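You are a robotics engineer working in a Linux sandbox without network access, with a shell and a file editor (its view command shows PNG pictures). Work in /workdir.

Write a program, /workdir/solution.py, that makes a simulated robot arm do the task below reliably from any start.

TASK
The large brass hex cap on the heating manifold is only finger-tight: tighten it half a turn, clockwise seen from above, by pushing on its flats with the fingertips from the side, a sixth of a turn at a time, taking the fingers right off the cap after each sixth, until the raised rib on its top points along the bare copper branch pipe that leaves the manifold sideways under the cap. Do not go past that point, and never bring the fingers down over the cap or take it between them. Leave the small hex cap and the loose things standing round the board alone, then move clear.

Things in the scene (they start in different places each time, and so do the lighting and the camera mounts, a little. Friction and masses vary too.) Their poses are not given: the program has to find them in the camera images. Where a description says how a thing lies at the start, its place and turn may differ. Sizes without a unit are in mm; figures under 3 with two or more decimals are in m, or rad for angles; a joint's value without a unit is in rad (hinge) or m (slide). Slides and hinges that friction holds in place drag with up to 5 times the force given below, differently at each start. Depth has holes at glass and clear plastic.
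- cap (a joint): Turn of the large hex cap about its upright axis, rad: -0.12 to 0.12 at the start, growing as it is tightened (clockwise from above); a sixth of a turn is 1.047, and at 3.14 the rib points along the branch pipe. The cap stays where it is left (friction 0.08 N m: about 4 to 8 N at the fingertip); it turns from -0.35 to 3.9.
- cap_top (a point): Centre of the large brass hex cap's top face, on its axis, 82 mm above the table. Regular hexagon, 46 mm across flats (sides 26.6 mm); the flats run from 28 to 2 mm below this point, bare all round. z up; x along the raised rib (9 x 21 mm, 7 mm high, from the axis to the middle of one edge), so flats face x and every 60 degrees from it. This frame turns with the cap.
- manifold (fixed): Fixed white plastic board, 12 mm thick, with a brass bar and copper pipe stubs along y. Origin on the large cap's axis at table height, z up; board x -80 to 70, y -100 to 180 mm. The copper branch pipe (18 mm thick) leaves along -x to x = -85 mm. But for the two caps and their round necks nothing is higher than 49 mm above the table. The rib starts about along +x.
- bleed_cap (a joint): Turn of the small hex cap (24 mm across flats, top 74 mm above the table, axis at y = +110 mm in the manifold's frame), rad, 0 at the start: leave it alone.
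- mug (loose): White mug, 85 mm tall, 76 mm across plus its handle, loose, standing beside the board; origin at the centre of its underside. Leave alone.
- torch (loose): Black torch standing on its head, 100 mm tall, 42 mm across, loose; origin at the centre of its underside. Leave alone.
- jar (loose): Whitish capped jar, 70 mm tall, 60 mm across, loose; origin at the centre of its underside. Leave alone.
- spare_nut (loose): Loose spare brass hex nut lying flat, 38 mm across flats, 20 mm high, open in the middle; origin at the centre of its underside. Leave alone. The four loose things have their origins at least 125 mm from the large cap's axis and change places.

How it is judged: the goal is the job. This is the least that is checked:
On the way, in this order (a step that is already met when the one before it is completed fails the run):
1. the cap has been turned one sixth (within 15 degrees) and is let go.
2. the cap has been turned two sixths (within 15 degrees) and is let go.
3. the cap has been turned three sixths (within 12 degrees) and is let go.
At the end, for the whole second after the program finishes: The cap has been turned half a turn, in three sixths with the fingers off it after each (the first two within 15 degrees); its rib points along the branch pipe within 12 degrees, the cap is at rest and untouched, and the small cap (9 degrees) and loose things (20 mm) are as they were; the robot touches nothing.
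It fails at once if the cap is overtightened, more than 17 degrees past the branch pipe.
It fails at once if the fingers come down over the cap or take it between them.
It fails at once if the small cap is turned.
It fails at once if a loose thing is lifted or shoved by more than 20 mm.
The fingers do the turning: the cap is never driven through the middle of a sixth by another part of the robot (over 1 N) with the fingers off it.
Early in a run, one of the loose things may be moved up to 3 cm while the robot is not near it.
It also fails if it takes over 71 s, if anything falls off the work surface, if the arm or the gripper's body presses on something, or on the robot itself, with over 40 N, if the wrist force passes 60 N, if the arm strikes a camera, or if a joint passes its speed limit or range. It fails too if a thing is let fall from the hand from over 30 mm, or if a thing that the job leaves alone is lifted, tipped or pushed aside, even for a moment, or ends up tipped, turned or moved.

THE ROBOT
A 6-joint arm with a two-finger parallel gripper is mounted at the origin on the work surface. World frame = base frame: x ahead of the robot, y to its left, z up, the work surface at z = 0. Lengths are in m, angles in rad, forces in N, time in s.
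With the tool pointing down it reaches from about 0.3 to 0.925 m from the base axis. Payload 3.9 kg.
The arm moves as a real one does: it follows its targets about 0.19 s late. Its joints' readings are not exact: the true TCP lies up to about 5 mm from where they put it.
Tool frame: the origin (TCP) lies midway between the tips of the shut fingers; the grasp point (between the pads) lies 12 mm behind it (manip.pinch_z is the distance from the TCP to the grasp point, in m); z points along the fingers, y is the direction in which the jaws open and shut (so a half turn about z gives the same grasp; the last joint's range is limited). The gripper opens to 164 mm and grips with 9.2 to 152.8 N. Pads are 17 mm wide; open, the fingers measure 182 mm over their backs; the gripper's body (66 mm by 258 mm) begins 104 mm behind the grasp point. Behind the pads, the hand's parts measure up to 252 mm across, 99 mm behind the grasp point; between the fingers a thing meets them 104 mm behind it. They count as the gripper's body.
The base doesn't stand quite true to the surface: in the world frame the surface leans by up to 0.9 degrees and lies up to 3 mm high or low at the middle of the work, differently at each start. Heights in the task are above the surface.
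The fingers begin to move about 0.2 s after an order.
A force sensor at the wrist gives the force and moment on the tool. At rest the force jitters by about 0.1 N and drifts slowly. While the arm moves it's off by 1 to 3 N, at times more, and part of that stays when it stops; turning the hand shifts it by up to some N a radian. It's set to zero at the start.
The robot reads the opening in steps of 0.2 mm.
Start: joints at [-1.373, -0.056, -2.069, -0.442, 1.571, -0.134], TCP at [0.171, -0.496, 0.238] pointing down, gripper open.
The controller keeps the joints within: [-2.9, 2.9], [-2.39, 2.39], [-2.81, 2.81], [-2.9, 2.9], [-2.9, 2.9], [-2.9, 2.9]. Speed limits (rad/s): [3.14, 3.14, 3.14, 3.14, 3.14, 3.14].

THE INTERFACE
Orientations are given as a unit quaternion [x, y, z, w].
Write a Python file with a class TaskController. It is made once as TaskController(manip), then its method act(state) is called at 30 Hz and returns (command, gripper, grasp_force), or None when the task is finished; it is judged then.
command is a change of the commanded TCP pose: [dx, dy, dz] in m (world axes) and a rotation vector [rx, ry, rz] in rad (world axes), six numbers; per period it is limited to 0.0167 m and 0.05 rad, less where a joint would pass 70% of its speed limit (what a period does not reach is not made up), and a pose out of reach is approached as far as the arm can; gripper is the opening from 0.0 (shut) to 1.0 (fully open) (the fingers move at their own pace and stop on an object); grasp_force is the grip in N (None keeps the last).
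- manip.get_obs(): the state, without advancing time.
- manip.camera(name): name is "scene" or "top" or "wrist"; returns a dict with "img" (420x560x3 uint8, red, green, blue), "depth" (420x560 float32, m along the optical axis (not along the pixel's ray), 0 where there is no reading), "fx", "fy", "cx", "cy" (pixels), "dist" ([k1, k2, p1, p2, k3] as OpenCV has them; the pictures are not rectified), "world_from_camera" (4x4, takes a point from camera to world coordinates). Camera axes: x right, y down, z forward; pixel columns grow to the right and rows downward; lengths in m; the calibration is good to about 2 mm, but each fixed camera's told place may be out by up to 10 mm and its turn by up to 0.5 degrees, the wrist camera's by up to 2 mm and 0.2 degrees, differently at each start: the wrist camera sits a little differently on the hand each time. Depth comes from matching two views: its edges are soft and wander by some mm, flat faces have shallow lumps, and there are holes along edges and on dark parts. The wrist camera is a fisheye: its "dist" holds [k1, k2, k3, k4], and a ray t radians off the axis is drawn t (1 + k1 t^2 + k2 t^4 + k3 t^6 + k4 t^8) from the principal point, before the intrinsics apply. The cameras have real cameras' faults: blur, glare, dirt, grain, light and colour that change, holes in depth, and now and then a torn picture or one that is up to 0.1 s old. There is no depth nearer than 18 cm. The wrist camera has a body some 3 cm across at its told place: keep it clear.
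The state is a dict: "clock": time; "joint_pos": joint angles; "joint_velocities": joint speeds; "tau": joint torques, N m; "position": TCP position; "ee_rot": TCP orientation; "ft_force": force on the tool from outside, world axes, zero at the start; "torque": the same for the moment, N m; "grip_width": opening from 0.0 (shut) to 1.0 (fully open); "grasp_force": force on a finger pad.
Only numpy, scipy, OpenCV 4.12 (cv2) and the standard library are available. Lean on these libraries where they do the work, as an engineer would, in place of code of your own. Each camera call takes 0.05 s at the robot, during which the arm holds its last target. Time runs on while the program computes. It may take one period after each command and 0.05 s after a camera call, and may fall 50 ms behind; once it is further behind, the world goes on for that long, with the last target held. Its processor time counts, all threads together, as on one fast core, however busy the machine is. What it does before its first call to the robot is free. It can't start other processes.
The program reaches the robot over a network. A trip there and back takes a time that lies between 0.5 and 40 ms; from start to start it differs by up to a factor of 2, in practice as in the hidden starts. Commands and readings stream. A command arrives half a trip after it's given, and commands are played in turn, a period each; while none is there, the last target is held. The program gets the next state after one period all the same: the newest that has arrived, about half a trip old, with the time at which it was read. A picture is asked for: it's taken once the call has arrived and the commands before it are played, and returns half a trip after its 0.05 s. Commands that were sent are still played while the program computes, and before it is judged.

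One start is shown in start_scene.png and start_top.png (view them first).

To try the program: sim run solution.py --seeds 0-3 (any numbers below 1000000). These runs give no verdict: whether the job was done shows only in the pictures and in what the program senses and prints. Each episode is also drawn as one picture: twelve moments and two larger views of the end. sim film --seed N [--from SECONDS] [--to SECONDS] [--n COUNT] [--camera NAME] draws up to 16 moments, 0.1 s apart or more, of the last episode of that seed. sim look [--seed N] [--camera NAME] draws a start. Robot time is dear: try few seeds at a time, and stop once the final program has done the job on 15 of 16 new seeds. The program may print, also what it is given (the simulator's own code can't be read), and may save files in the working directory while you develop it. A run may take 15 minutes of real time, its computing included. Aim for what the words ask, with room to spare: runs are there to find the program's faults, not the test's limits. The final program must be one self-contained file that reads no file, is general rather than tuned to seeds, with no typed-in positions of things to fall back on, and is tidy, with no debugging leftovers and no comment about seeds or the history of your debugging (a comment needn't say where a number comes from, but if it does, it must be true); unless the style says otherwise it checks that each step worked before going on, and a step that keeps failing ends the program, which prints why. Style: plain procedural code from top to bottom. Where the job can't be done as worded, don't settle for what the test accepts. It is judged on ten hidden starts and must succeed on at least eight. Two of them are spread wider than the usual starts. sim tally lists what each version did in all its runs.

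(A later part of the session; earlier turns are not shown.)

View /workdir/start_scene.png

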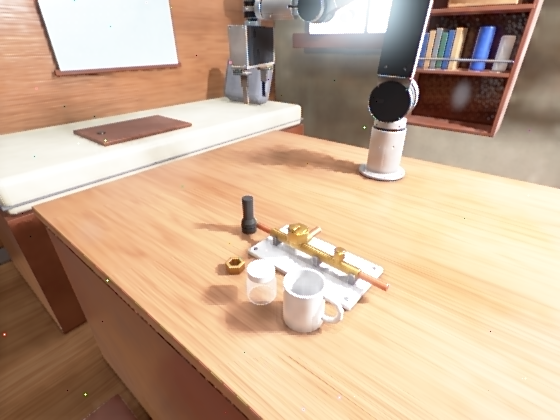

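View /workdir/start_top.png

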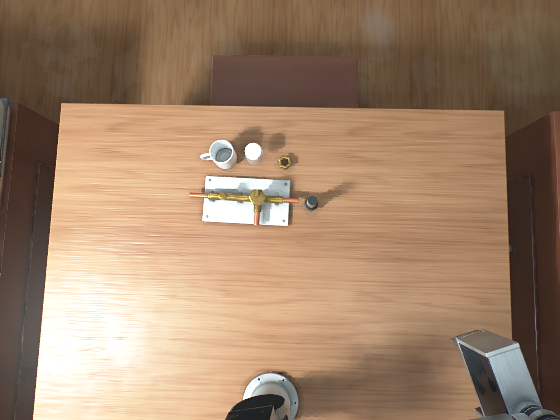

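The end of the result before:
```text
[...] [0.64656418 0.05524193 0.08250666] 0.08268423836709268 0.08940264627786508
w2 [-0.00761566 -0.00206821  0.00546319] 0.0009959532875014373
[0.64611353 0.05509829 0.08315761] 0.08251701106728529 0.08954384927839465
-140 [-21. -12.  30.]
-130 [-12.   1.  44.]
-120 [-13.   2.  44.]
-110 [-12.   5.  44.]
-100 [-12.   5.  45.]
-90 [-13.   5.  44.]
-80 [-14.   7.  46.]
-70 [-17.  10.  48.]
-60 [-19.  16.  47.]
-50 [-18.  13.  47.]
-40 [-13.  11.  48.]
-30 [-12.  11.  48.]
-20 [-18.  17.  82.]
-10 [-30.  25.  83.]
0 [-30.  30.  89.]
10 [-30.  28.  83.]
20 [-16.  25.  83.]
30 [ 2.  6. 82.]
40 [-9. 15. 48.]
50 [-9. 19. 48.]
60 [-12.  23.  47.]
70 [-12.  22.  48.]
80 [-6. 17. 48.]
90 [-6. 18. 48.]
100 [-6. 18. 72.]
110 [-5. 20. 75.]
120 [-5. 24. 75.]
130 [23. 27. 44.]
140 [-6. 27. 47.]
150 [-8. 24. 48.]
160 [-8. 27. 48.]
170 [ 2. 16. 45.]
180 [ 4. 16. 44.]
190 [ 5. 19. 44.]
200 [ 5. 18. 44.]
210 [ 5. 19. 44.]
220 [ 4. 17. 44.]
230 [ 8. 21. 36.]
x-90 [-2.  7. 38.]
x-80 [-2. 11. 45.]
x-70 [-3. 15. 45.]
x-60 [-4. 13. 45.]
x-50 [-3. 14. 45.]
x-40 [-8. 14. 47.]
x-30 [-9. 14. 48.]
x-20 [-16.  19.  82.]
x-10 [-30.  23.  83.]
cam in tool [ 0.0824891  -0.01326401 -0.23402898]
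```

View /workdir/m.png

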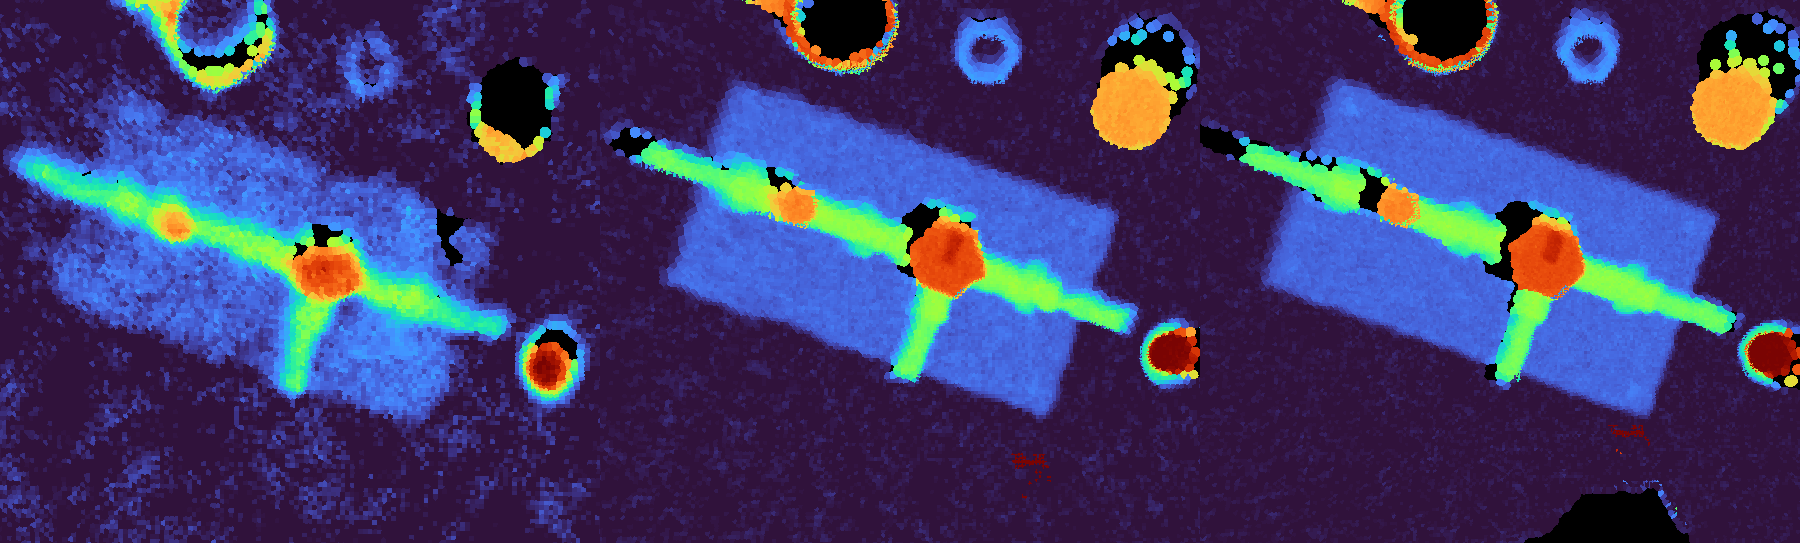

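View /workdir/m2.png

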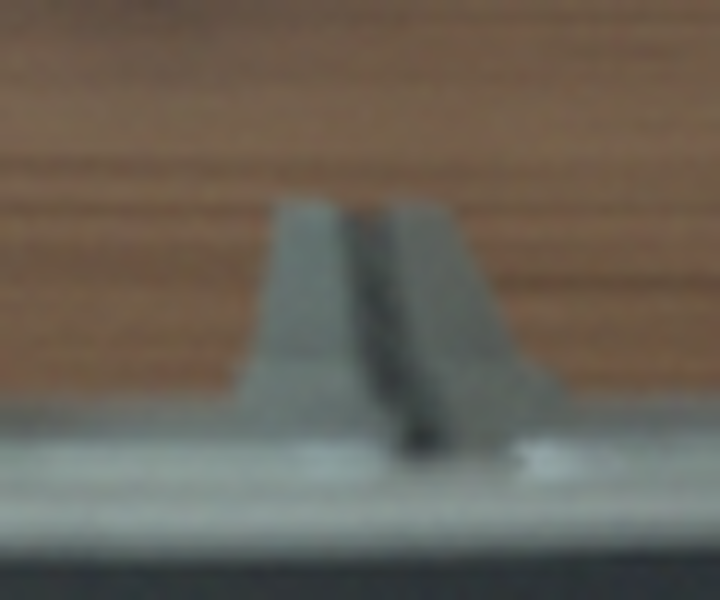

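```bash
cd /workdir; cat > dev/per.py <<'E'
import cv2, numpy as np
from scipy.spatial.transform import Rotation
CAP_TOP=0.082; APOTHEM=0.023
def unit(a): return np.array([np.cos(a),np.sin(a)])
def to_frame(xy,o,yaw):
    d=xy-o
    return d@unit(yaw), d@unit(yaw+np.pi/2)
def intrinsics(f): return np.array([[f['fx'],0,f['cx']],[0,f['fy'],f['cy']],[0,0,1]])
def cloud(f):
    v,u=np.nonzero(f['depth']>0)
    dist=np.asarray(f['dist'],float)
    if len(dist)==4:
        k=np.hypot(u-f['cx'],v-f['cy'])<f['fx']; u,v=u[k],v[k]
        und=cv2.fisheye.undistortPoints
    else: und=cv2.undistortPoints
    n=und(np.c_[u,v].astype(float)[:,None],intrinsics(f),dist)[:,0]
    z=f['depth'][v,u]; T=f['world_from_camera']
    return np.c_[n*z[:,None],z]@T[:3,:3].T+T[:3,3]
def fit_table(P):
    P=P[abs(P[:,2])<.03][::5]; A=np.c_[P[:,:2],np.ones(len(P))]
    c=np.array([0,0,np.median(P[:,2])])
    for t in (.012,.006,.004,.003):
        m=abs(P[:,2]-A@c)<t; c=np.linalg.lstsq(A[m],P[m,2],rcond=None)[0]
    return c
def heights(P,c): return P[:,2]-P[:,:2]@c[:2]-c[2]
def model(x,y):
    h=np.zeros(x.shape,np.float32)
    h[(x>-.08)&(x<.07)&(y>-.1)&(y<.18)]=.012
    h[(abs(x)<.011)&(y>-.1)&(y<.18)]=.045
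    h[(abs(y)<.009)&(x>-.085)&(x<0)]=.043
    h[np.hypot(x,y-.11)<.013]=.074
    h[np.hypot(x,y)<.025]=CAP_TOP
    return h
def find_manifold(f):
    P=cloud(f); cell=.005; lo=np.array([0.,-.8]); shape=(240,320)
    ij=np.round((P[:,:2]-lo)/cell).astype(int); k=((ij>=0)&(ij<shape)).all(1); P,ij=P[k],ij[k]
    h=heights(P,fit_table(P)); k=(h>-.02)&(h<.12)
    H=np.zeros(shape,np.float32); np.maximum.at(H,tuple(ij[k].T),h[k])
    H=cv2.morphologyEx(H,cv2.MORPH_CLOSE,np.ones((2,2)))
    H=cv2.GaussianBlur(H,(0,0),1)
    n=40; g=np.stack(np.mgrid[-n:n+1,-n:n+1],-1)*cell
    best=(-1,)
    for yaw in np.radians(np.arange(-180,180,5)):
        T=model(*to_frame(g,0,yaw)); m=T>0
        T=cv2.GaussianBlur(T,(0,0),1)
        T=np.where(m,T-T[m].mean(),0).astype(np.float32)
        num=cv2.matchTemplate(H,T,cv2.TM_CCORR)
        M=m.astype(np.float32)
        var=cv2.matchTemplate(H*H,M,cv2.TM_CCORR)-cv2.matchTemplate(H,M,cv2.TM_CCORR)**2/M.sum()
        e=(T**2).sum()
        S=2*num/(var+e)
        _,s,_,(j,i)=cv2.minMaxLoc(S)
        if s>best[0]: best=(s,lo+(np.array([i,j])+n)*cell,yaw)
    return best
def survey(f,c,yaw):
    P=cloud(f); P=P[np.linalg.norm(P[:,:2]-c,axis=1)<.3]
    pl=fit_table(P); h=heights(P,pl)
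    for r in (.045,.034):
        k=(np.linalg.norm(P[:,:2]-c,axis=1)<r)&(h>.076)&(h<.095); c=P[k,:2].mean(0)
    top=np.median(P[k&(h<.086),2])
    for w in (.03,.02,.02):
        x,y=to_frame(P[:,:2],c,yaw)
        k=(abs(x)<w)&(y>-.1)&(y<.18)&(abs(y)>.035)&(h>.038)&(h<.052)
        yaw-=np.arctan(np.polyfit(y[k],x[k],1)[0])
    return c,top,yaw,pl
def rib(f,c,top):
    P=cloud(f); d=P[:,:2]-c; r=np.linalg.norm(d,axis=1)
    k=(r<.02)&(r>.006)&(P[:,2]>top+.0035)&(P[:,2]<top+.012)
    m=d[k].mean(0); return np.arctan2(m[1],m[0])
E
cat > dev/t.py <<'E'
import sys,pickle,glob,time; sys.path.insert(0,'dev')
from per import *
D=pickle.load(open(glob.glob('dev/data/g*')[0],'rb'))
t=time.process_time(); b=find_manifold(D['top']); print(b,time.process_time()-t)
for k in('w1','w2'):
    t=time.process_time(); s=survey(D[k],b[1],b[2]); print(s,rib(D[k],s[0],s[1]),time.process_time()-t)
E
OMP_NUM_THREADS=1 python3 dev/t.py
cat dev/per.py > dev/exp1.py; cat >> dev/exp1.py <<'E'
import pickle,time
R=Rotation
def down(yaw): return R.from_euler('z',yaw)*R.from_euler('x',np.pi)
class TaskController:
    def __init__(s, manip):
        s.m=manip; s.g=s.run(); s.st=None; s.log=[]; s.tag=''
    def act(s, st):
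        s.st=st
        return next(s.g,None)
    def step(s,p,r):
        c=np.r_[p-s.p,(r*s.r.inv()).as_rotvec()]; s.p,s.r=p,r
        s.log.append((s.tag,s.st,p,r.as_quat()))
        yield (c,0.0,60.)
    def go(s,p,r,n,w=12):
        p0,r0=s.p,s.r
        dv=(r*r0.inv()).as_rotvec()
        for i in range(n):
            t=(i+1)/n; t=t*t*(3-2*t)
            yield from s.step(p0+(p-p0)*t,R.from_rotvec(dv*t)*r0)
        for i in range(w): yield from s.step(s.p,s.r)
    def run(s):
        st=s.st; s.p=np.array(st['position']); s.r=R.from_quat(st['ee_rot'])
        D={'top':s.m.camera('top'),'w':[]}
        def snap(t):
            f=s.m.camera('wrist'); D['w'].append((t,f,s.st)); return f
        sc,c,yaw=find_manifold(D['top']); print(sc,c,yaw)
        yield from s.go(np.r_[c-.08*unit(yaw),.16],down(yaw),75)
        c,top,yaw,pl=survey(snap('survey'),c,yaw); print(c,top,yaw,pl)
        z=top-.018
        def pose(a,d,t): return np.r_[c-(d+.0085)*unit(a)+t*unit(a+np.pi/2),z],down(a)
        yield from s.go(*pose(yaw,.04,0),35)
        f=snap('near'); c,top,_,_=survey(f,c,yaw); a=rib(f,c,top); print(c,top,a)
        D['c']=c;D['top_z']=top;D['yaw']=yaw;D['a']=a
        yield from s.go(*pose(a,.028,0),20)
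        F0=s.st['ft_force'].copy(); s.tag='probe'; d=.028
        while d>.012 and -(s.st['ft_force']-F0)@unit(a)<12:
            d-=.0001; yield from s.step(*pose(a,d,0))
        yield from s.go(s.p,s.r,1,15); snap('pressed')
        s.tag='back'
        yield from s.go(*pose(a,.028,0),40); s.tag='shift'
        yield from s.go(*pose(a,.028,.008),15)
        F0=s.st['ft_force'].copy(); s.tag='press'; d=.028
        while d>.012 and -(s.st['ft_force']-F0)@unit(a)<8:
            d-=.0001; yield from s.step(*pose(a,d,.008))
        s.tag='turn'
        for i in range(150):
            b=a-(i+1)/150*np.pi/3
            fn=-(s.st['ft_force']-F0)@unit(b)
            d+=np.clip((fn-12)*.00001,-.0001,.0002)
            yield from s.step(*pose(b,d,.008))
            if i%25==24: snap('turn')
        yield from s.go(s.p,s.r,1,15); snap('end'); s.tag='off'
        yield from s.go(*pose(b,.04,.008),20); snap('off')
        yield from s.go(*pose(yaw,.04,0),35); snap('near2')
        D['log']=s.log
        pickle.dump(D,open('/workdir/dev/data/e%d.pkl'%(time.time()*10%1e7),'wb'))
E
```

```text
(0.9496552348136902, array([0.645, 0.075]), np.float64(-0.3490658503988659)) 0.183543432
(array([0.64659125, 0.05579757]), np.float64(0.08264902594866896), np.float64(-0.3373218622647275), array([-0.0078263 , -0.00225068,  0.00519758])) -0.34097876089383417 0.020216073
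(array([0.64611932, 0.05551414]), np.float64(0.0828072840542832), np.float64(-0.34092464129012773), array([-0.00767183, -0.00206428,  0.00549712])) -0.29782805285443464 0.021165674999999995
```

```bash
cd /workdir; sim run dev/exp1.py --seeds 1; cat > dev/pl.py <<'E'
import sys,pickle,glob,os; sys.path.insert(0,'dev')
from per import *
D=pickle.load(open(max(glob.glob('dev/data/e*'),key=os.path.getmtime),'rb'))
c=D['c']
for i,(tag,st,p,q) in enumerate(D['log']):
    if not tag or i%4: continue
    x=Rotation.from_quat(q).apply([1,0,0]); a=np.arctan2(x[1],x[0]); x=Rotation.from_quat(st['ee_rot']).apply([1,0,0]); am=np.arctan2(x[1],x[0])
    f=lambda p,a:np.array(to_frame(p[:2],c,a))*[-1e3,1e3]-[8.5,0]
    F=st['ft_force']; r=st['position'][:2]-c
    print(tag,'%.2f a %.1f %.1f'%(st['clock'],np.degrees(a),np.degrees(am)),f(p,a).round(2),f(st['position'],am).round(2),'dz %.2f'%((st['position'][2]-p[2])*1e3),np.round([*to_frame(F[:2],0,am),F[2]],1),st['torque'].round(3),'tq %.3f'%(st['torque'][2]+r[0]*F[1]-r[1]*F[0]),'%.1f'%(st['grip_width']*164))
ims=[]
for t,f,st in D['w']:
    print(t,np.degrees(rib(f,c,D['top_z'])))
    ims.append(cv2.resize(f['img'][160:250,250:340,::-1],None,fx=4,fy=4,interpolation=cv2.INTER_CUBIC))
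ims+= [ims[0]*0]*(-len(ims)%4)
cv2.imwrite('m.png',np.vstack([np.hstack(ims[i:i+4]) for i in range(0,len(ims),4)]))
E
python3 dev/pl.py
```

View /workdir/m.png

```text
seed 1: stopped at 5.92 s: the program stopped with an error, or used up its computing time (5.92 s, 0.14 s of it while the program computed)
  peaks (forces smoothed over 0.04 s; joint_speed as a share of its limit): {'wrist_N': 1.37, 'joint_speed': 0.33}
  printed:
    Traceback (most recent call last):
      File "/workdir/dev/exp1.py", line 78, in act
        return next(s.g,None)
      File "/workdir/dev/exp1.py", line 105, in run
        while d>.012 and -(s.st['ft_force']-F0)@unit(a)<12:
                         ~~~~~~~~~~~~~~~~~~~~~~^~~~~~~~
    ValueError: matmul: Input operand 1 has a mismatch in its core dimension 0, with gufunc signature (n?,k),(k,m?)->(n?,m?) (size 2 is different from 3)
    0.9496552348136902 [0.645 0.075] -0.3490658503988659
    [0.64767397 0.05712962] 0.08270240508127635 -0.33768603754227383 [-0.00754847 -0.00039708  0.00510798]
    [0.64849173 0.05659281] 0.08287645126468726 -0.3956948887008448
seed 1 drawn, picture: /workdir/pics/film_2_1.png
1 run
Traceback (most recent call last):
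  File "/workdir/dev/pl.py", line 3, in <module>
    D=pickle.load(open(max(glob.glob('dev/data/e*'),key=os.path.getmtime),'rb'))
                       ~~~^^^^^^^^^^^^^^^^^^^^^^^^^^^^^^^^^^^^^^^^^^^^^^^
ValueError: max() iterable argument is empty
```

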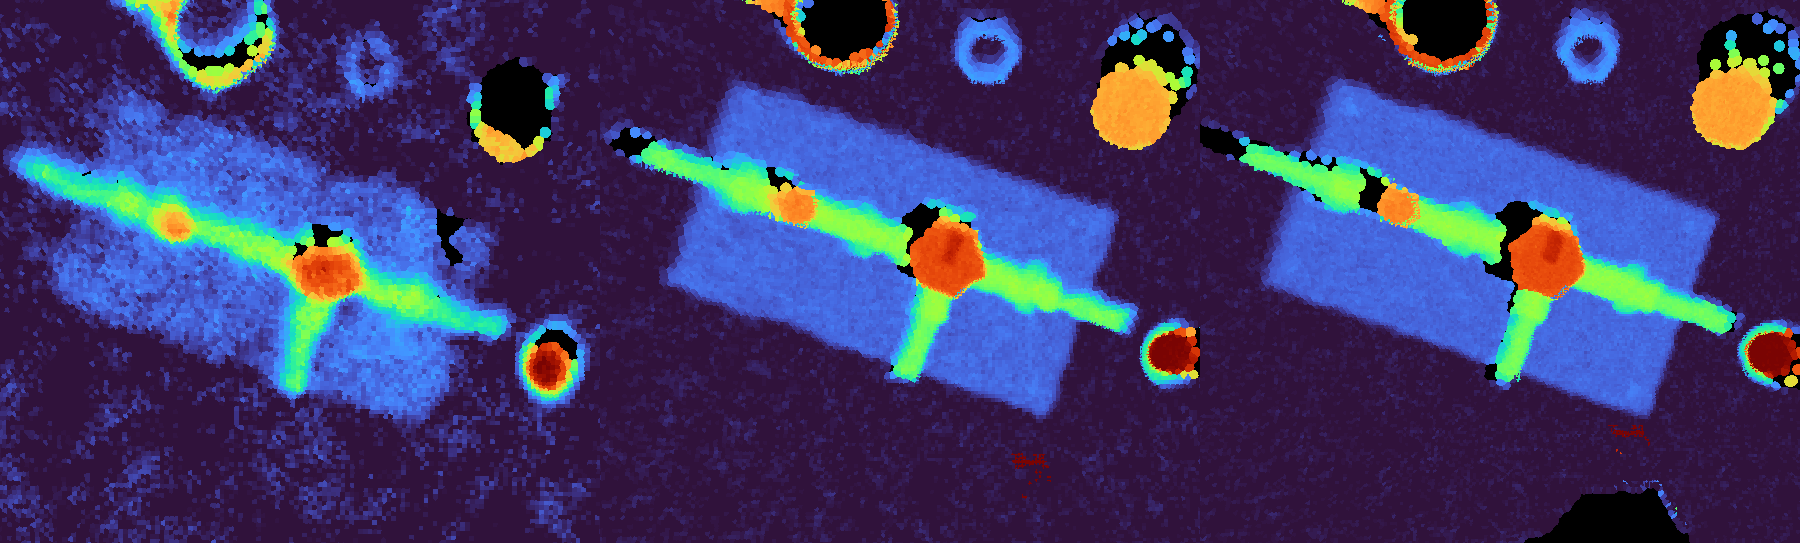

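```bash
cd /workdir; sed -i 's/-F0)@unit/-F0)[:2]@unit/' dev/exp1.py; sim run dev/exp1.py --seeds 1;python3 dev/pl.py
```

View /workdir/m.png

```text
seed 1: ran (22.98 s, 0.14 s of it while the program computed)
  peaks (forces smoothed over 0.04 s; joint_speed as a share of its limit): {'wrist_N': 26.52, 'joint_speed': 0.46}
  printed:
    0.9496552348136902 [0.645 0.075] -0.3490658503988659
    [0.64767397 0.05712962] 0.08270240508127635 -0.33768603754227383 [-0.00754847 -0.00039708  0.00510798]
    [0.64849173 0.05659281] 0.08287645126468726 -0.3956948887008448
seed 1 drawn, picture: /workdir/pics/film_3_1.png
1 run
probe 5.97 a -22.7 -22.7 [27.7  0. ] [27.94 -0.15] dz 0.30 [-0.3  0.4  0.1] [ 0.029 -0.021  0.011] tq -0.002 0.4
probe 6.11 a -22.7 -22.7 [27.3 -0. ] [27.8  -0.15] dz 0.30 [-0.3  0.5  0.1] [ 0.032 -0.01   0.003] tq -0.017 0.4
probe 6.24 a -22.7 -22.7 [26.9  0. ] [27.48 -0.16] dz 0.30 [-0.3  0.5  0.2] [ 0.029 -0.017  0.006] tq -0.012 0.4
probe 6.38 a -22.7 -22.7 [26.5 -0. ] [27.09 -0.17] dz 0.30 [-0.5  0.5 -0. ] [ 0.024 -0.013  0.007] tq -0.010 0.4
probe 6.51 a -22.7 -22.7 [26.1  0. ] [26.7  -0.18] dz 0.30 [-0.   0.4  0. ] [ 0.023 -0.017  0.013] tq -0.002 0.4
probe 6.64 a -22.7 -22.7 [25.7 -0. ] [26.3  -0.18] dz 0.29 [-0.1  0.5  0.1] [ 0.021 -0.015  0.012] tq -0.006 0.4
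probe 6.78 a -22.7 -22.7 [25.3  0. ] [25.9  -0.17] dz 0.30 [-0.2  0.6  0. ] [ 0.02  -0.017  0.011] tq -0.009 0.4
probe 6.91 a -22.7 -22.7 [24.9 -0. ] [25.5  -0.17] dz 0.30 [-0.1  0.6 -0.1] [ 0.033 -0.02   0.01 ] tq -0.010 0.4
probe 7.04 a -22.7 -22.7 [24.5 -0. ] [25.1  -0.16] dz 0.29 [0.2 0.8 0. ] [ 0.024 -0.015  0.007] tq -0.019 0.4
probe 7.17 a -22.7 -22.7 [24.1  0. ] [24.7  -0.16] dz 0.30 [-0.1  0.6 -0. ] [ 0.025 -0.02   0.008] tq -0.012 0.4
probe 7.31 a -22.7 -22.7 [23.7 -0. ] [24.3  -0.16] dz 0.29 [-0.1  0.3  0.2] [ 0.021 -0.017  0.008] tq -0.003 0.4
probe 7.44 a -22.7 -22.7 [23.3  0. ] [23.9  -0.16] dz 0.30 [-0.2  0.4  0.2] [ 0.024 -0.017  0.001] tq -0.013 0.4
probe 7.58 a -22.7 -22.7 [22.9 -0. ] [23.7  -0.13] dz 0.23 [-4.5 -0.7  3.9] [0.232 1.126 0.032] tq 0.053 0.4
probe 7.71 a -22.7 -22.6 [22.5  0. ] [23.61 -0.09] dz 0.18 [-9.9 -2.6  9.2] [0.31  2.66  0.062] tq 0.145 0.4
probe 7.84 a -22.7 -22.6 [22.4  0. ] [23.54 -0.06] dz 0.14 [-15.1  -4.5  14.2] [0.374 4.081 0.097] tq 0.240 0.4
probe 7.97 a -22.7 -22.6 [22.4  0. ] [23.5  -0.04] dz 0.12 [-17.8  -5.7  16.9] [0.399 4.909 0.1  ] tq 0.283 0.4
probe 8.11 a -22.7 -22.6 [22.4  0. ] [23.5  -0.04] dz 0.12 [-18.5  -6.1  17.5] [0.398 5.1   0.103] tq 0.296 0.4
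probe 8.24 a -22.7 -22.6 [22.4  0. ] [23.49 -0.04] dz 0.12 [-18.7  -6.2  17.7] [0.395 5.135 0.104] tq 0.300 0.4
back 8.45 a -22.7 -22.6 [22.49 -0.  ] [23.49 -0.04] dz 0.12 [-18.7  -6.1  17.7] [0.395 5.152 0.106] tq 0.300 0.4
back 8.58 a -22.7 -22.6 [22.85  0.  ] [23.49 -0.03] dz 0.12 [-18.7  -6.1  17.7] [0.39  5.151 0.104] tq 0.299 0.4
back 8.72 a -22.7 -22.6 [23.44  0.  ] [23.49 -0.03] dz 0.12 [-18.7  -6.1  17.7] [0.396 5.145 0.11 ] tq 0.305 0.4
back 8.85 a -22.7 -22.6 [24.17  0.  ] [23.49 -0.03] dz 0.12 [-18.7  -6.1  17.7] [0.396 5.146 0.106] tq 0.300 0.4
back 8.98 a -22.7 -22.6 [24.99  0.  ] [23.56 -0.07] dz 0.14 [-13.6  -3.9  14.4] [0.418 3.671 0.088] tq 0.210 0.4
back 9.12 a -22.7 -22.6 [25.83  0.  ] [23.75 -0.13] dz 0.05 [-2.   0.9  2. ] [0.378 0.422 0.03 ] tq 0.001 0.4
back 9.25 a -22.7 -22.7 [26.61 -0.  ] [24.43 -0.47] dz -0.03 [0.3 0.6 0.3] [ 0.004 -0.023  0.008] tq -0.010 0.4
back 9.38 a -22.7 -22.7 [27.28 -0.  ] [25.5  -0.47] dz 0.07 [-0.3  0.3  0. ] [ 0.025 -0.013  0.007] tq -0.005 0.4
back 9.52 a -22.7 -22.7 [27.76  0.  ] [26.44 -0.32] dz 0.20 [0.  0.5 0.1] [ 0.022 -0.014  0.013] tq -0.005 0.4
back 9.65 a -22.7 -22.7 [27.99  0.  ] [27.17 -0.2 ] dz 0.27 [0.2 0.5 0.2] [ 0.025 -0.014  0.012] tq -0.005 0.4
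back 9.78 a -22.7 -22.7 [28.  0.] [27.64 -0.14] dz 0.29 [0.1 0.5 0.4] [ 0.034 -0.018  0.011] tq -0.007 0.4
back 9.92 a -22.7 -22.7 [28.  0.] [27.83 -0.12] dz 0.30 [-0.1  0.4  0.1] [ 0.023 -0.013  0.01 ] tq -0.007 0.4
back 10.05 a -22.7 -22.7 [28.  0.] [27.88 -0.13] dz 0.30 [-0.1  0.5  0.2] [ 0.017 -0.007  0.003] tq -0.017 0.4
shift 10.18 a -22.7 -22.7 [28.    0.83] [27.9  -0.13] dz 0.30 [-0.1  0.5  0.2] [ 0.021 -0.021  0.009] tq -0.010 0.4
shift 10.32 a -22.7 -22.7 [28.   3.6] [28.01  0.06] dz 0.30 [0.4 0.2 0.1] [ 0.004 -0.018  0.009] tq 0.001 0.4
shift 10.45 a -22.7 -22.7 [28.   6.6] [28.27  1.52] dz 0.53 [0.  0.4 0.8] [ 0.007 -0.011  0.013] tq -0.002 0.4
shift 10.58 a -22.7 -22.7 [28.  8.] [28.05  4.25] dz 0.64 [ 0.1  0.9 -0.2] [ 0.03  -0.017  0.009] tq -0.024 0.4
shift 10.72 a -22.7 -22.7 [28.  8.] [27.98  6.6 ] dz 0.49 [0.  0.4 0.1] [ 0.046 -0.027  0.011] tq -0.004 0.4
shift 10.85 a -22.7 -22.7 [28.  8.] [27.95  7.54] dz 0.37 [-0.   0.7  0.2] [ 0.033 -0.018  0.009] tq -0.018 0.4
shift 10.98 a -22.7 -22.7 [28.  8.] [27.92  7.77] dz 0.32 [0.3 0.6 0.1] [ 0.031 -0.022  0.009] tq -0.014 0.4
press 11.12 a -22.7 -22.7 [27.6  8. ] [27.9   7.81] dz 0.30 [0.3 0.6 0. ] [ 0.027 -0.019  0.007] tq -0.017 0.4
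press 11.25 a -22.7 -22.7 [27.2  8. ] [27.75  7.88] dz 0.30 [0.3 0.5 0.1] [ 0.03  -0.012  0.01 ] tq -0.012 0.4
press 11.38 a -22.7 -22.7 [26.8  8. ] [27.47  8.  ] dz 0.30 [0.4 0.5 0.1] [ 0.026 -0.022  0.008] tq -0.014 0.4
press 11.52 a -22.7 -22.7 [26.4  8. ] [27.16  8.13] dz 0.29 [0.4 0.4 0.1] [ 0.031 -0.019  0.011] tq -0.005 0.4
press 11.65 a -22.7 -22.7 [26.  8.] [26.84  8.27] dz 0.29 [ 0.3  0.3 -0. ] [ 0.026 -0.021  0.005] tq -0.009 0.4
press 11.78 a -22.7 -22.7 [25.6  8. ] [26.43  8.27] dz 0.29 [ 0.3  0.5 -0.2] [ 0.027 -0.015  0.002] tq -0.019 0.4
press 11.92 a -22.7 -22.7 [25.2  8. ] [25.94  8.09] dz 0.29 [ 0.1  0.5 -0. ] [ 0.024 -0.018  0.002] tq -0.014 0.4
press 12.05 a -22.7 -22.7 [24.8  8. ] [25.46  7.95] dz 0.29 [ 0.4  0.3 -0. ] [ 0.022 -0.015  0.007] tq -0.008 0.4
press 12.18 a -22.7 -22.7 [24.4  8. ] [25.02  7.88] dz 0.30 [0.1 0.4 0.1] [ 0.026 -0.019  0.004] tq -0.010 0.4
press 12.32 a -22.7 -22.7 [24.  8.] [24.61  7.86] dz 0.29 [0.1 0.4 0. ] [ 0.022 -0.018  0.01 ] tq -0.003 0.4
press 12.45 a -22.7 -22.7 [23.6  8. ] [24.2   7.84] dz 0.29 [0.1 0.4 0.3] [ 0.026 -0.019  0.003] tq -0.010 0.4
press 12.58 a -22.7 -22.7 [23.2  8. ] [23.85  7.84] dz 0.26 [-1.   0.5  0.7] [0.099 0.248 0.011] tq 0.003 0.4
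press 12.72 a -22.7 -22.7 [22.8  8. ] [23.7   7.86] dz 0.17 [-5.6 -0.7  4.8] [0.316 1.411 0.016] tq 0.083 0.4
turn 12.85 a -23.9 -22.6 [22.61  8.  ] [23.61  7.9 ] dz 0.09 [-9.6 -1.6  8. ] [0.449 2.509 0.009] tq 0.136 0.4
turn 12.98 a -25.5 -23.0 [22.64  8.  ] [23.57  7.79] dz -0.01 [-14.8  -4.   13. ] [0.577 4.081 0.01 ] tq 0.253 0.4
turn 13.12 a -27.1 -24.3 [22.88  8.  ] [23.66  7.45] dz -0.15 [-19.6  -4.6  16.5] [0.823 5.204 0.013] tq 0.306 0.4
turn 13.25 a -28.7 -25.8 [23.15  8.  ] [23.7   7.33] dz -0.15 [-18.2  -4.6  15.6] [0.748 5.035 0.008] tq 0.290 0.4
turn 13.38 a -30.3 -27.4 [23.26  8.  ] [23.98  7.05] dz -0.50 [-13.7  -4.7   8.1] [0.405 3.814 0.   ] tq 0.250 0.4
turn 13.52 a -31.9 -29.0 [23.27  8.  ] [24.18  6.77] dz -0.79 [-12.   -5.3   6. ] [ 0.223  3.49  -0.011] tq 0.243 0.4
turn 13.73 a -33.5 -31.6 [23.26  8.  ] [24.44  6.35] dz -1.18 [-12.4  -6.6   5. ] [ 0.095  3.764 -0.031] tq 0.265 0.4
turn 13.87 a -35.1 -32.6 [23.29  8.  ] [24.52  6.14] dz -1.31 [-13.   -7.8   5.5] [ 0.01   4.126 -0.044] tq 0.293 0.4
turn 14.00 a -36.7 -33.9 [23.35  8.  ] [24.55  6.01] dz -1.37 [-13.7  -9.2   6.8] [-0.011  4.407 -0.056] tq 0.331 0.4
turn 14.13 a -38.3 -35.5 [23.39  8.  ] [24.59  5.89] dz -1.47 [-13.4  -9.3   6.1] [-0.019  4.356 -0.063] tq 0.323 0.4
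turn 14.27 a -39.9 -37.0 [23.39  8.  ] [24.58  5.88] dz -1.53 [-11.7  -9.    4.3] [-0.072  3.907 -0.055] tq 0.312 0.4
turn 14.40 a -41.5 -38.6 [23.4  8. ] [24.57  5.76] dz -1.56 [-12.9  -9.8   5.6] [-0.01   4.269 -0.063] tq 0.335 0.4
turn 14.53 a -43.1 -40.2 [23.43  8.  ] [24.54  5.75] dz -1.56 [-12.9  -9.7   4.8] [ 0.068  4.242 -0.071] tq 0.325 0.4
turn 14.75 a -44.7 -42.3 [23.41  8.  ] [24.5   5.75] dz -1.57 [-11.8  -9.9   4.6] [ 0.123  4.155 -0.067] tq 0.326 0.4
turn 14.88 a -46.3 -43.6 [23.39  8.  ] [24.48  5.74] dz -1.58 [-11.9  -9.9   5.4] [ 0.217  4.172 -0.071] tq 0.324 0.4
turn 15.02 a -47.9 -45.1 [23.37  8.  ] [24.45  5.74] dz -1.58 [-11.7 -10.6   4.9] [ 0.324  4.166 -0.074] tq 0.341 0.4
turn 15.15 a -49.5 -46.6 [23.34  8.  ] [24.42  5.76] dz -1.59 [-11.8 -10.5   4.6] [ 0.431  4.15  -0.081] tq 0.333 0.4
turn 15.28 a -51.1 -48.2 [23.33  8.  ] [24.39  5.77] dz -1.59 [-12.4  -9.8   4.2] [ 0.511  4.123 -0.075] tq 0.321 0.4
turn 15.42 a -52.7 -49.8 [23.28  8.  ] [24.35  5.79] dz -1.59 [-11.3 -10.1   4.9] [ 0.564  4.073 -0.078] tq 0.319 0.4
turn 15.62 a -54.3 -52.0 [23.24  8.  ] [24.3   5.83] dz -1.60 [-11.6 -10.6   3.8] [ 0.648  4.004 -0.077] tq 0.340 0.4
turn 15.76 a -55.9 -53.2 [23.2  8. ] [24.29  5.84] dz -1.61 [-11.8 -10.1   3.4] [ 0.703  3.994 -0.078] tq 0.321 0.4
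turn 15.89 a -57.5 -54.7 [23.15  8.  ] [24.25  5.85] dz -1.61 [-11.2 -10.5   3.5] [ 0.766  3.964 -0.088] tq 0.322 0.4
turn 16.02 a -59.1 -56.2 [23.08  8.  ] [24.22  5.88] dz -1.62 [-11.2 -10.8   3.9] [ 0.821  3.927 -0.089] tq 0.329 0.4
turn 16.16 a -60.7 -57.8 [23.  8.] [24.23  5.91] dz -1.64 [-11.6 -11.    4.1] [ 0.876  4.058 -0.1  ] tq 0.327 0.4
turn 16.29 a -62.3 -59.4 [22.94  8.  ] [24.2  5.9] dz -1.65 [-11.4 -10.7   4.1] [ 1.001  4.035 -0.104] tq 0.314 0.4
turn 16.51 a -63.9 -61.8 [22.88  8.  ] [24.15  5.93] dz -1.65 [-10.8 -11.5   3.2] [ 1.115  3.944 -0.104] tq 0.335 0.4
turn 16.64 a -65.5 -62.9 [22.81  8.  ] [24.13  5.93] dz -1.66 [-10.7 -11.    3.7] [ 1.16   3.933 -0.104] tq 0.318 0.4
turn 16.77 a -67.1 -64.3 [22.73  8.  ] [24.11  5.94] dz -1.66 [-10.6 -11.1   3.3] [ 1.24   3.903 -0.106] tq 0.319 0.4
turn 16.91 a -68.7 -65.8 [22.65  8.  ] [24.08  5.95] dz -1.66 [-10.3 -11.    3.1] [ 1.322  3.869 -0.109] tq 0.309 0.4
turn 17.04 a -70.3 -67.4 [22.55  8.  ] [24.05  5.96] dz -1.67 [-10.5 -11.2   3.1] [ 1.412  3.822 -0.108] tq 0.320 0.4
turn 17.18 a -71.9 -69.0 [22.47  8.  ] [24.02  5.97] dz -1.67 [-10.9 -10.7   2.8] [ 1.506  3.781 -0.097] tq 0.317 0.4
turn 17.39 a -73.5 -71.5 [22.37  8.  ] [23.98  5.97] dz -1.68 [-10.  -11.3   1.9] [ 1.655  3.698 -0.113] tq 0.314 0.4
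turn 17.52 a -75.1 -72.6 [22.27  8.  ] [23.96  5.98] dz -1.68 [-10.4 -11.1   2.4] [ 1.698  3.673 -0.107] tq 0.315 0.4
turn 17.66 a -76.7 -73.9 [22.18  8.  ] [23.95  5.96] dz -1.69 [-10.5 -11.7   2.1] [ 1.746  3.635 -0.112] tq 0.329 0.4
turn 17.79 a -78.3 -75.4 [22.09  8.  ] [23.92  5.95] dz -1.69 [-10.2 -11.2   2.1] [ 1.783  3.586 -0.109] tq 0.315 0.4
turn 17.93 a -79.9 -77.0 [21.97  8.  ] [23.91  5.93] dz -1.70 [ -9.9 -11.2   1.9] [ 1.79   3.535 -0.107] tq 0.316 0.4
turn 18.06 a -81.5 -78.5 [21.84  8.  ] [23.91  5.9 ] dz -1.72 [ -9.7 -11.3   1.7] [ 1.779  3.5   -0.107] tq 0.317 0.4
turn 18.19 a -82.7 -80.1 [21.71  8.  ] [23.93  5.86] dz -1.73 [ -8.5 -11.5   2.1] [ 1.66   3.468 -0.105] tq 0.317 0.4
turn 18.40 a -82.7 -82.1 [21.71  8.  ] [23.95  5.81] dz -1.75 [ -7.2 -11.7   1.3] [ 1.496  3.392 -0.116] tq 0.307 0.4
turn 18.53 a -82.7 -82.4 [21.71  8.  ] [23.95  5.81] dz -1.75 [ -7.4 -12.3   1.4] [ 1.512  3.382 -0.111] tq 0.330 0.4
turn 18.67 a -82.7 -82.5 [21.71  8.  ] [23.95  5.8 ] dz -1.75 [ -7.3 -12.    1.1] [ 1.515  3.379 -0.116] tq 0.316 0.4
off 18.80 a -82.7 -82.5 [21.84  8.  ] [23.95  5.8 ] dz -1.75 [ -7.3 -12.1   1.1] [ 1.516  3.375 -0.108] tq 0.325 0.4
off 19.02 a -82.7 -82.5 [24.56  8.  ] [23.95  5.79] dz -1.75 [ -7.3 -12.    1.1] [ 1.512  3.374 -0.107] tq 0.326 0.4
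off 19.15 a -82.7 -82.6 [29.49  8.  ] [24.06  5.87] dz -1.68 [-3.7 -7.8 -2.2] [ 0.855  2.11  -0.069] tq 0.208 0.4
off 19.28 a -82.7 -82.7 [34.85  8.  ] [25.21  7.6 ] dz -0.26 [0.7 1.  0. ] [-0.033 -0.071  0.003] tq -0.035 0.4
off 19.42 a -82.7 -82.7 [38.89  8.  ] [30.05  7.86] dz 0.01 [0.1 0.1 0.1] [ 0.021 -0.006  0.003] tq -0.001 0.4
off 19.55 a -82.7 -82.7 [40.  8.] [35.13  7.94] dz 0.14 [-0.  -0.  -0.3] [ 0.042 -0.012  0.   ] tq 0.001 0.4
off 19.68 a -82.7 -82.7 [40.  8.] [38.4   7.98] dz 0.24 [-0.1 -0.7  0.2] [ 0.049 -0.007 -0.01 ] tq 0.025 0.4
off 19.82 a -82.7 -82.7 [40.  8.] [39.47  8.  ] dz 0.28 [ 0.1 -0.  -0. ] [ 0.038 -0.013 -0.001] tq -0.002 0.4
off 19.95 a -82.5 -82.7 [39.91  8.01] [39.72  8.  ] dz 0.29 [ 0.1 -0.1 -0. ] [ 0.021 -0.006 -0.001] tq 0.004 0.4
off 20.17 a -79.2 -82.7 [38.12  8.02] [39.78  8.03] dz 0.31 [ 0.1 -0.2 -0.2] [ 0.029 -0.01  -0.008] tq -0.001 0.4
off 20.30 a -72.3 -81.2 [34.96  7.54] [39.52  8.96] dz 0.52 [-0.2  0.3 -0.3] [ 0.069 -0.056 -0.007] tq -0.020 0.4
off 20.43 a -63.0 -76.7 [32.02  6.04] [37.56  8.93] dz 0.43 [-0.9  1.4 -1.1] [ 0.048 -0.039 -0.002] tq -0.060 0.4
off 20.57 a -52.4 -69.4 [30.69  3.71] [34.44  8.27] dz 0.43 [ 0.3 -0.  -0.1] [ 0.041 -0.038 -0.002] tq -0.002 0.4
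off 20.70 a -41.6 -60.1 [31.61  1.41] [31.75  6.61] dz 0.44 [0.5 1.6 0.8] [ 0.029 -0.023  0.005] tq -0.061 0.4
off 20.83 a -31.9 -49.8 [34.31 -0.  ] [30.74  4.28] dz 0.46 [ 0.6 -0.3  0.8] [ 0.034 -0.006  0.006] tq 0.015 0.4
off 20.97 a -24.3 -39.5 [37.5 -0.3] [31.84  2.13] dz 0.48 [ 0.  -0.4 -0.3] [ 0.013 -0.006  0.014] tq 0.030 0.4
off 21.10 a -19.9 -30.6 [39.68 -0.06] [34.41  0.88] dz 0.48 [ 0.   0.5 -0.1] [0.01  0.015 0.014] tq -0.007 0.4
off 21.23 a -19.3 -24.0 [40.  0.] [37.15  0.6 ] dz 0.49 [-0.9 -0.5 -0.7] [0.004 0.019 0.023] tq 0.048 0.4
off 21.37 a -19.3 -20.7 [40.  0.] [38.76  0.71] dz 0.49 [0.2 0.1 0.1] [ 0.009 -0.005  0.024] tq 0.020 0.4
off 21.50 a -19.3 -19.7 [40.  0.] [39.44  0.49] dz 0.39 [-0.2  0.5 -0.1] [ 0.018 -0.015  0.014] tq -0.010 0.4
survey -23.373483586481278
near -22.671647097457253
pressed -22.728781363493393
turn -23.611006755977726
turn -29.51053333840832
turn -39.17518008437225
turn -47.22725582892697
turn -58.10911034669784
turn -66.27954077216702
end -69.92676719243498
off -69.2574586089296
near2 -73.25179753105357
```

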